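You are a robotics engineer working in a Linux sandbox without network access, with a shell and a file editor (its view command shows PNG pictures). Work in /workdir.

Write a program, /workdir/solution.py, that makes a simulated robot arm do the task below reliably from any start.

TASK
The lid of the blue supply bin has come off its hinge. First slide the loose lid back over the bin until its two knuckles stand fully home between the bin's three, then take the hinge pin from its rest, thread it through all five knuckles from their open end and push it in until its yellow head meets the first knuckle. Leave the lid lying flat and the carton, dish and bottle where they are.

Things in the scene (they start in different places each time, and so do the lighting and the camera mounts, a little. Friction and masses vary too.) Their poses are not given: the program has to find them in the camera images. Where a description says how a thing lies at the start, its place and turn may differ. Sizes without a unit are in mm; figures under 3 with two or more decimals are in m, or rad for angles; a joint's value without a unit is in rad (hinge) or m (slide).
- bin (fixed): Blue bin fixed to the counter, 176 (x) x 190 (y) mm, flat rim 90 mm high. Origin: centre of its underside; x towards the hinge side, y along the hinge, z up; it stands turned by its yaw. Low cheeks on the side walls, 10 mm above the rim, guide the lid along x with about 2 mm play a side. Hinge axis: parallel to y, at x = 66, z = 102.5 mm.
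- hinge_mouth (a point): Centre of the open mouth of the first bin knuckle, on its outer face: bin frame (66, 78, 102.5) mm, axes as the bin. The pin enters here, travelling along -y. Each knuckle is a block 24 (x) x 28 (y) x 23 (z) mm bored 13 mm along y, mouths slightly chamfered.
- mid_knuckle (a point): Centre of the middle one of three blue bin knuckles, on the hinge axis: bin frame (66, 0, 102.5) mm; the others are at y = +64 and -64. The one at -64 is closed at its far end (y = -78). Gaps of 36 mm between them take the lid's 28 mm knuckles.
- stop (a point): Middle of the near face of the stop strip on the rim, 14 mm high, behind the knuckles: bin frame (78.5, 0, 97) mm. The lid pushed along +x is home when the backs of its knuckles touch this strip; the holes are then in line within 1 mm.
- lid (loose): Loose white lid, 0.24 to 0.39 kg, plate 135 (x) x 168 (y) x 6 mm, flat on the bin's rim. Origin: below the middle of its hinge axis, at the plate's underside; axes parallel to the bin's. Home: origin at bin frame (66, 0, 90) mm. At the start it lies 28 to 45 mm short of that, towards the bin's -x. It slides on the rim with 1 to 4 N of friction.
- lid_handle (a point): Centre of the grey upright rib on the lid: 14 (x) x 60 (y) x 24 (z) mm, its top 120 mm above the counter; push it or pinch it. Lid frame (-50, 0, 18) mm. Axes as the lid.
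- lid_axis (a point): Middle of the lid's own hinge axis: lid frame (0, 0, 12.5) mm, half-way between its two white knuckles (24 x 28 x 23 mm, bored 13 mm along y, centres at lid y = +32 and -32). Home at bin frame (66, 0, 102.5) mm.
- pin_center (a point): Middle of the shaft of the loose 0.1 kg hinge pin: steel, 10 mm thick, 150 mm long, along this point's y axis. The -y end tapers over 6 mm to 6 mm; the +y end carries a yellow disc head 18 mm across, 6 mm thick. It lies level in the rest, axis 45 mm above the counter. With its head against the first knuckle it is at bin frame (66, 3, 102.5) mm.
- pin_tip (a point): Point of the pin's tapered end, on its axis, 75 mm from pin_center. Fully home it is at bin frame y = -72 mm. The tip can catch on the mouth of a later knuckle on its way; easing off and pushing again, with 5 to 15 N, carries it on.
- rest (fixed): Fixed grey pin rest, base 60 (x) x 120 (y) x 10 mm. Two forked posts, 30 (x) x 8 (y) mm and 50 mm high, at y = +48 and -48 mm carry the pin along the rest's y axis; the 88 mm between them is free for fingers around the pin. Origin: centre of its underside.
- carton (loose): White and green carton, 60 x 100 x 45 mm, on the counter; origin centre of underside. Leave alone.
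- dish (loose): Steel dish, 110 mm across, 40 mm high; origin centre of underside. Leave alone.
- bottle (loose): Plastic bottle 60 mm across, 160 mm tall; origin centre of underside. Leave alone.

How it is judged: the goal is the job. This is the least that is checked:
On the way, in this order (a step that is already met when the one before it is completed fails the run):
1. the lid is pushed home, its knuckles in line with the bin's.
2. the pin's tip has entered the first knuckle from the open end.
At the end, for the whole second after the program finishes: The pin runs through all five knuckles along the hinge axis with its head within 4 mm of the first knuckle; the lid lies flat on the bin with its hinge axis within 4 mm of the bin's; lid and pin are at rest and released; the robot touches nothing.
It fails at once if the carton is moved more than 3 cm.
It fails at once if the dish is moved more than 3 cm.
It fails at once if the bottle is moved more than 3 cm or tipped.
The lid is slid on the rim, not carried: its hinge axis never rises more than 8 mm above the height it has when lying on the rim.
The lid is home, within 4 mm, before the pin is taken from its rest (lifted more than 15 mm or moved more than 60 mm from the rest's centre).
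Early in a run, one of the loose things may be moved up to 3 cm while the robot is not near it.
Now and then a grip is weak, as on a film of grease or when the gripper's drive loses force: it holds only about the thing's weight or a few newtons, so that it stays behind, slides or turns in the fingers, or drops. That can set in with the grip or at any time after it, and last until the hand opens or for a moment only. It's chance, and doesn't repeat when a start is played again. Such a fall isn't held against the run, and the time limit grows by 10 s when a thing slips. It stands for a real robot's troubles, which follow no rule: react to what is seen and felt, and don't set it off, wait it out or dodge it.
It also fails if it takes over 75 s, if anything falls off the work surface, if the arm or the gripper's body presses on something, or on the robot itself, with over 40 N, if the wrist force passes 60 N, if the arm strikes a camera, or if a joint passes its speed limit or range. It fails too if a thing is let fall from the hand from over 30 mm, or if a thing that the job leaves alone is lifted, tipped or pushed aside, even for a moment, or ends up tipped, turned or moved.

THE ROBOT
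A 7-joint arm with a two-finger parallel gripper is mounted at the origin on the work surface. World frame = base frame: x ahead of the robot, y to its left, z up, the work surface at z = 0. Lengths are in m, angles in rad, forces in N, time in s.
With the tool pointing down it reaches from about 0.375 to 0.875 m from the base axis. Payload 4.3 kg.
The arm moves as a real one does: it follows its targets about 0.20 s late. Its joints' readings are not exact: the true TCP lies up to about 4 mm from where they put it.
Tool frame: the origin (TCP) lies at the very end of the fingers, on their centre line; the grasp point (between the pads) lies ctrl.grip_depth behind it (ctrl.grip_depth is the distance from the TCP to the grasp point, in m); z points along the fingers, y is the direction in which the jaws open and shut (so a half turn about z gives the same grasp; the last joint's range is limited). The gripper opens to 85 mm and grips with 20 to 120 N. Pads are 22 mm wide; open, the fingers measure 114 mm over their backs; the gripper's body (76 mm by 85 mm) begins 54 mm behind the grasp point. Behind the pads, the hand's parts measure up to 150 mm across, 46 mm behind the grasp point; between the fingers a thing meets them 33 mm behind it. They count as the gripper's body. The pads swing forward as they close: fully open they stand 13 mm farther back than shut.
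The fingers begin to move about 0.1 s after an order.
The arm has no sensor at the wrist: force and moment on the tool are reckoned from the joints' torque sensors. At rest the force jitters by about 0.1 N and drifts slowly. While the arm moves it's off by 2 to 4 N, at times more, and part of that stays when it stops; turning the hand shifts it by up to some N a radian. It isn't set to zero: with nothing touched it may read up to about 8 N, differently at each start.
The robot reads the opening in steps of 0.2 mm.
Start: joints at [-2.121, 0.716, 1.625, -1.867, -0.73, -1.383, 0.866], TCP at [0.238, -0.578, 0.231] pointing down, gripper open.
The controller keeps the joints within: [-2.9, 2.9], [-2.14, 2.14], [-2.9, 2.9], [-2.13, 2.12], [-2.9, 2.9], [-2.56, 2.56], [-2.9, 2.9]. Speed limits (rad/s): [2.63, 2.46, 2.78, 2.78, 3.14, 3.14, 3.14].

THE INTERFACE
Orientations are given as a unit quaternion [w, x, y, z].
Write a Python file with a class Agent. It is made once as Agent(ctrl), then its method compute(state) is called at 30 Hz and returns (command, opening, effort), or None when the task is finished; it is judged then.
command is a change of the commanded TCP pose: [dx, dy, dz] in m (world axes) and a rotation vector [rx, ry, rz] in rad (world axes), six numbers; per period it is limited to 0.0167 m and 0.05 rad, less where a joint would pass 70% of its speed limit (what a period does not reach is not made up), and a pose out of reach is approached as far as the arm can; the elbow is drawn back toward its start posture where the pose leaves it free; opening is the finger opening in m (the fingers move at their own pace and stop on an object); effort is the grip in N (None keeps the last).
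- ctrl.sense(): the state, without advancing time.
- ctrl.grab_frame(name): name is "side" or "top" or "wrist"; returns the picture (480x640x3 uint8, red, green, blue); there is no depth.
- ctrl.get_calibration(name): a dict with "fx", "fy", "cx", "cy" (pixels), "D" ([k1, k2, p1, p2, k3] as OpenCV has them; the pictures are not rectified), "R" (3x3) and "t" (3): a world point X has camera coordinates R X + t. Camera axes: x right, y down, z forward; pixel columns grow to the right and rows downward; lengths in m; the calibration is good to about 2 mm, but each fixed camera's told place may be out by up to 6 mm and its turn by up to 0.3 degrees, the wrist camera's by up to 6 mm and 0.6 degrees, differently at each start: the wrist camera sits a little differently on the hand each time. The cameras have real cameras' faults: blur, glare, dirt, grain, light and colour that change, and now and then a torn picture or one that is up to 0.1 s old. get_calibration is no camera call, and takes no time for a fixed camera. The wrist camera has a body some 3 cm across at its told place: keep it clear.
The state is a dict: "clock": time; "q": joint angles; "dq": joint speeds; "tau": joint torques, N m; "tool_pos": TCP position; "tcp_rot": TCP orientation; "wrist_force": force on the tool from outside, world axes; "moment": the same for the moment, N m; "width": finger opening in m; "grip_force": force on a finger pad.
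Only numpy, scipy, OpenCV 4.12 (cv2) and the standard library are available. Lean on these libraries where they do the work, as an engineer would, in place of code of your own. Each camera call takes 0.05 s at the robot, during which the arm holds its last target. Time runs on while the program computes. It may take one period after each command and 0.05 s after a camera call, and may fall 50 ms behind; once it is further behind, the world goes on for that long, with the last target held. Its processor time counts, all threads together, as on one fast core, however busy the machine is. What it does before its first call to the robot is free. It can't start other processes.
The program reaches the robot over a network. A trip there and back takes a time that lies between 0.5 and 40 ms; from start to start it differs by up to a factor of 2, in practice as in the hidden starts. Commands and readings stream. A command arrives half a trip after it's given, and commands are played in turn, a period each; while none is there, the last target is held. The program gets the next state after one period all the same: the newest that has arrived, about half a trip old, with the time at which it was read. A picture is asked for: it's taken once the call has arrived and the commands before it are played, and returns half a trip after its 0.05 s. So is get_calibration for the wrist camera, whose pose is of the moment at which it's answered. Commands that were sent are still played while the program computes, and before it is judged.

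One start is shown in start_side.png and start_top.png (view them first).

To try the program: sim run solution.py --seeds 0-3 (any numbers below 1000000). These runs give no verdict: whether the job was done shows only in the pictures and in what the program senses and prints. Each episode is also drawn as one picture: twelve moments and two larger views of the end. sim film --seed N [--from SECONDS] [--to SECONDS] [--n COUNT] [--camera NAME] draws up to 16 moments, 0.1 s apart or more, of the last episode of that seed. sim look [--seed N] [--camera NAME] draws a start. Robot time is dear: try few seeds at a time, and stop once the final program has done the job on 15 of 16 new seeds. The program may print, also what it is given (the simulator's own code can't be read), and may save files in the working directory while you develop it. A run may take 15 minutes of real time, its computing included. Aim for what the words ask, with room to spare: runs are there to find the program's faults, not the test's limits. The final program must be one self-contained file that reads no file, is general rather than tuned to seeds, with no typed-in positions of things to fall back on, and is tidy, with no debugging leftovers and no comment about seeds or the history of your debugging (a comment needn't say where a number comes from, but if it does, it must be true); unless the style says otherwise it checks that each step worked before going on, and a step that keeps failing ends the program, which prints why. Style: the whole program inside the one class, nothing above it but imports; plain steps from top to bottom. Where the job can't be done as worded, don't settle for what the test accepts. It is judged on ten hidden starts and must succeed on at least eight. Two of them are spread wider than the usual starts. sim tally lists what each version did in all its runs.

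View /workdir/start_side.png

View /workdir/start_top.png

```bash
cd /workdir; ls -la; sim --help; nproc; python3 -V; python3 -c "import cv2, scipy; print(cv2.__version__, scipy.__version__)"
```

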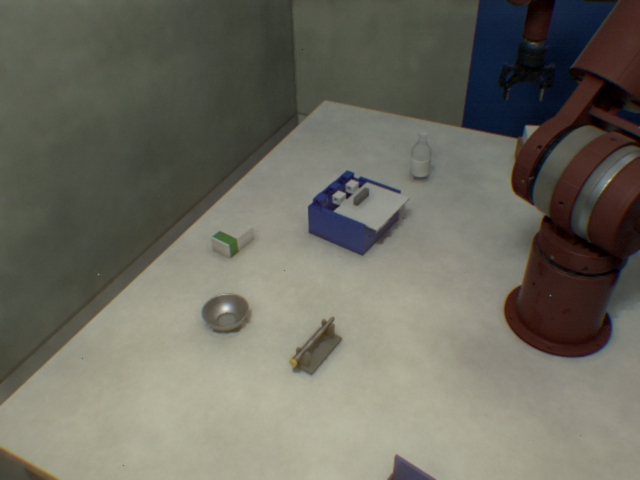

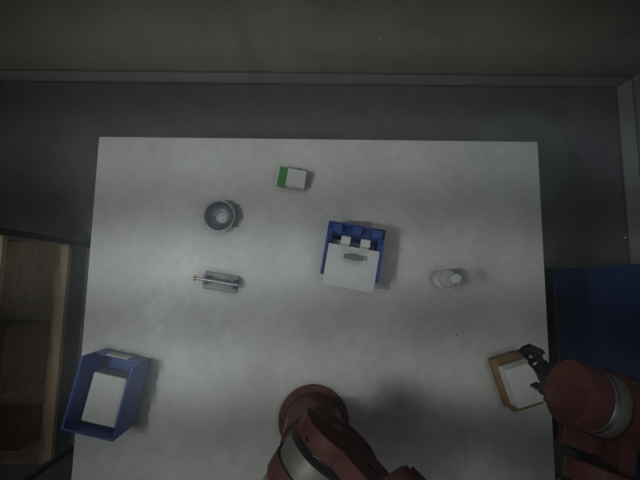

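```text
total 592
drwxr-xr-x  3 agent agent   4096 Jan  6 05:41 .
drwxr-xr-x 23 root  root    4096 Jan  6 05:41 ..
drwxr-xr-x  2 agent agent   4096 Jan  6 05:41 pics
-rw-r--r--  1 agent agent 320554 Jan  1  1970 start_side.png
-rw-r--r--  1 agent agent 268692 Jan  1  1970 start_top.png
usage: sim [-h] {run,look,film,tally} ...

positional arguments:
  {run,look,film,tally}

options:
  -h, --help            show this help message and exit
4
Python 3.13.15
4.12.0 1.16.1
```

```bash
cd /workdir; for c in run look film tally; do sim $c --help; done; ls pics; sim tally
```

```text
usage: sim run [-h] [--seeds SEEDS] [--film] program

positional arguments:
  program

options:
  -h, --help     show this help message and exit
  --seeds SEEDS
  --film
usage: sim look [-h] [--seed SEED] [--camera CAMERA]

options:
  -h, --help       show this help message and exit
  --seed SEED
  --camera CAMERA
usage: sim film [-h] [--seed SEED] [--from START] [--to STOP] [--n N]
                [--camera CAMERA]

options:
  -h, --help       show this help message and exit
  --seed SEED
  --from START
  --to STOP
  --n N
  --camera CAMERA
usage: sim tally [-h] [program]

positional arguments:
  program

options:
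  -h, --help  show this help message and exit
no runs yet
```

```bash
cd /workdir; for s in 1 2 3 4 5 6; do sim look --seed $s --camera top; done; sim look --seed 1 --camera wrist; sim look --seed 1 --camera side; ls pics
```

```text
picture: /workdir/pics/look_1.png
picture: /workdir/pics/look_2.png
picture: /workdir/pics/look_3.png
picture: /workdir/pics/look_4.png
picture: /workdir/pics/look_5.png
picture: /workdir/pics/look_6.png
picture: /workdir/pics/look_7.png
picture: /workdir/pics/look_8.png
look_1.png
look_2.png
look_3.png
look_4.png
look_5.png
look_6.png
look_7.png
look_8.png
```

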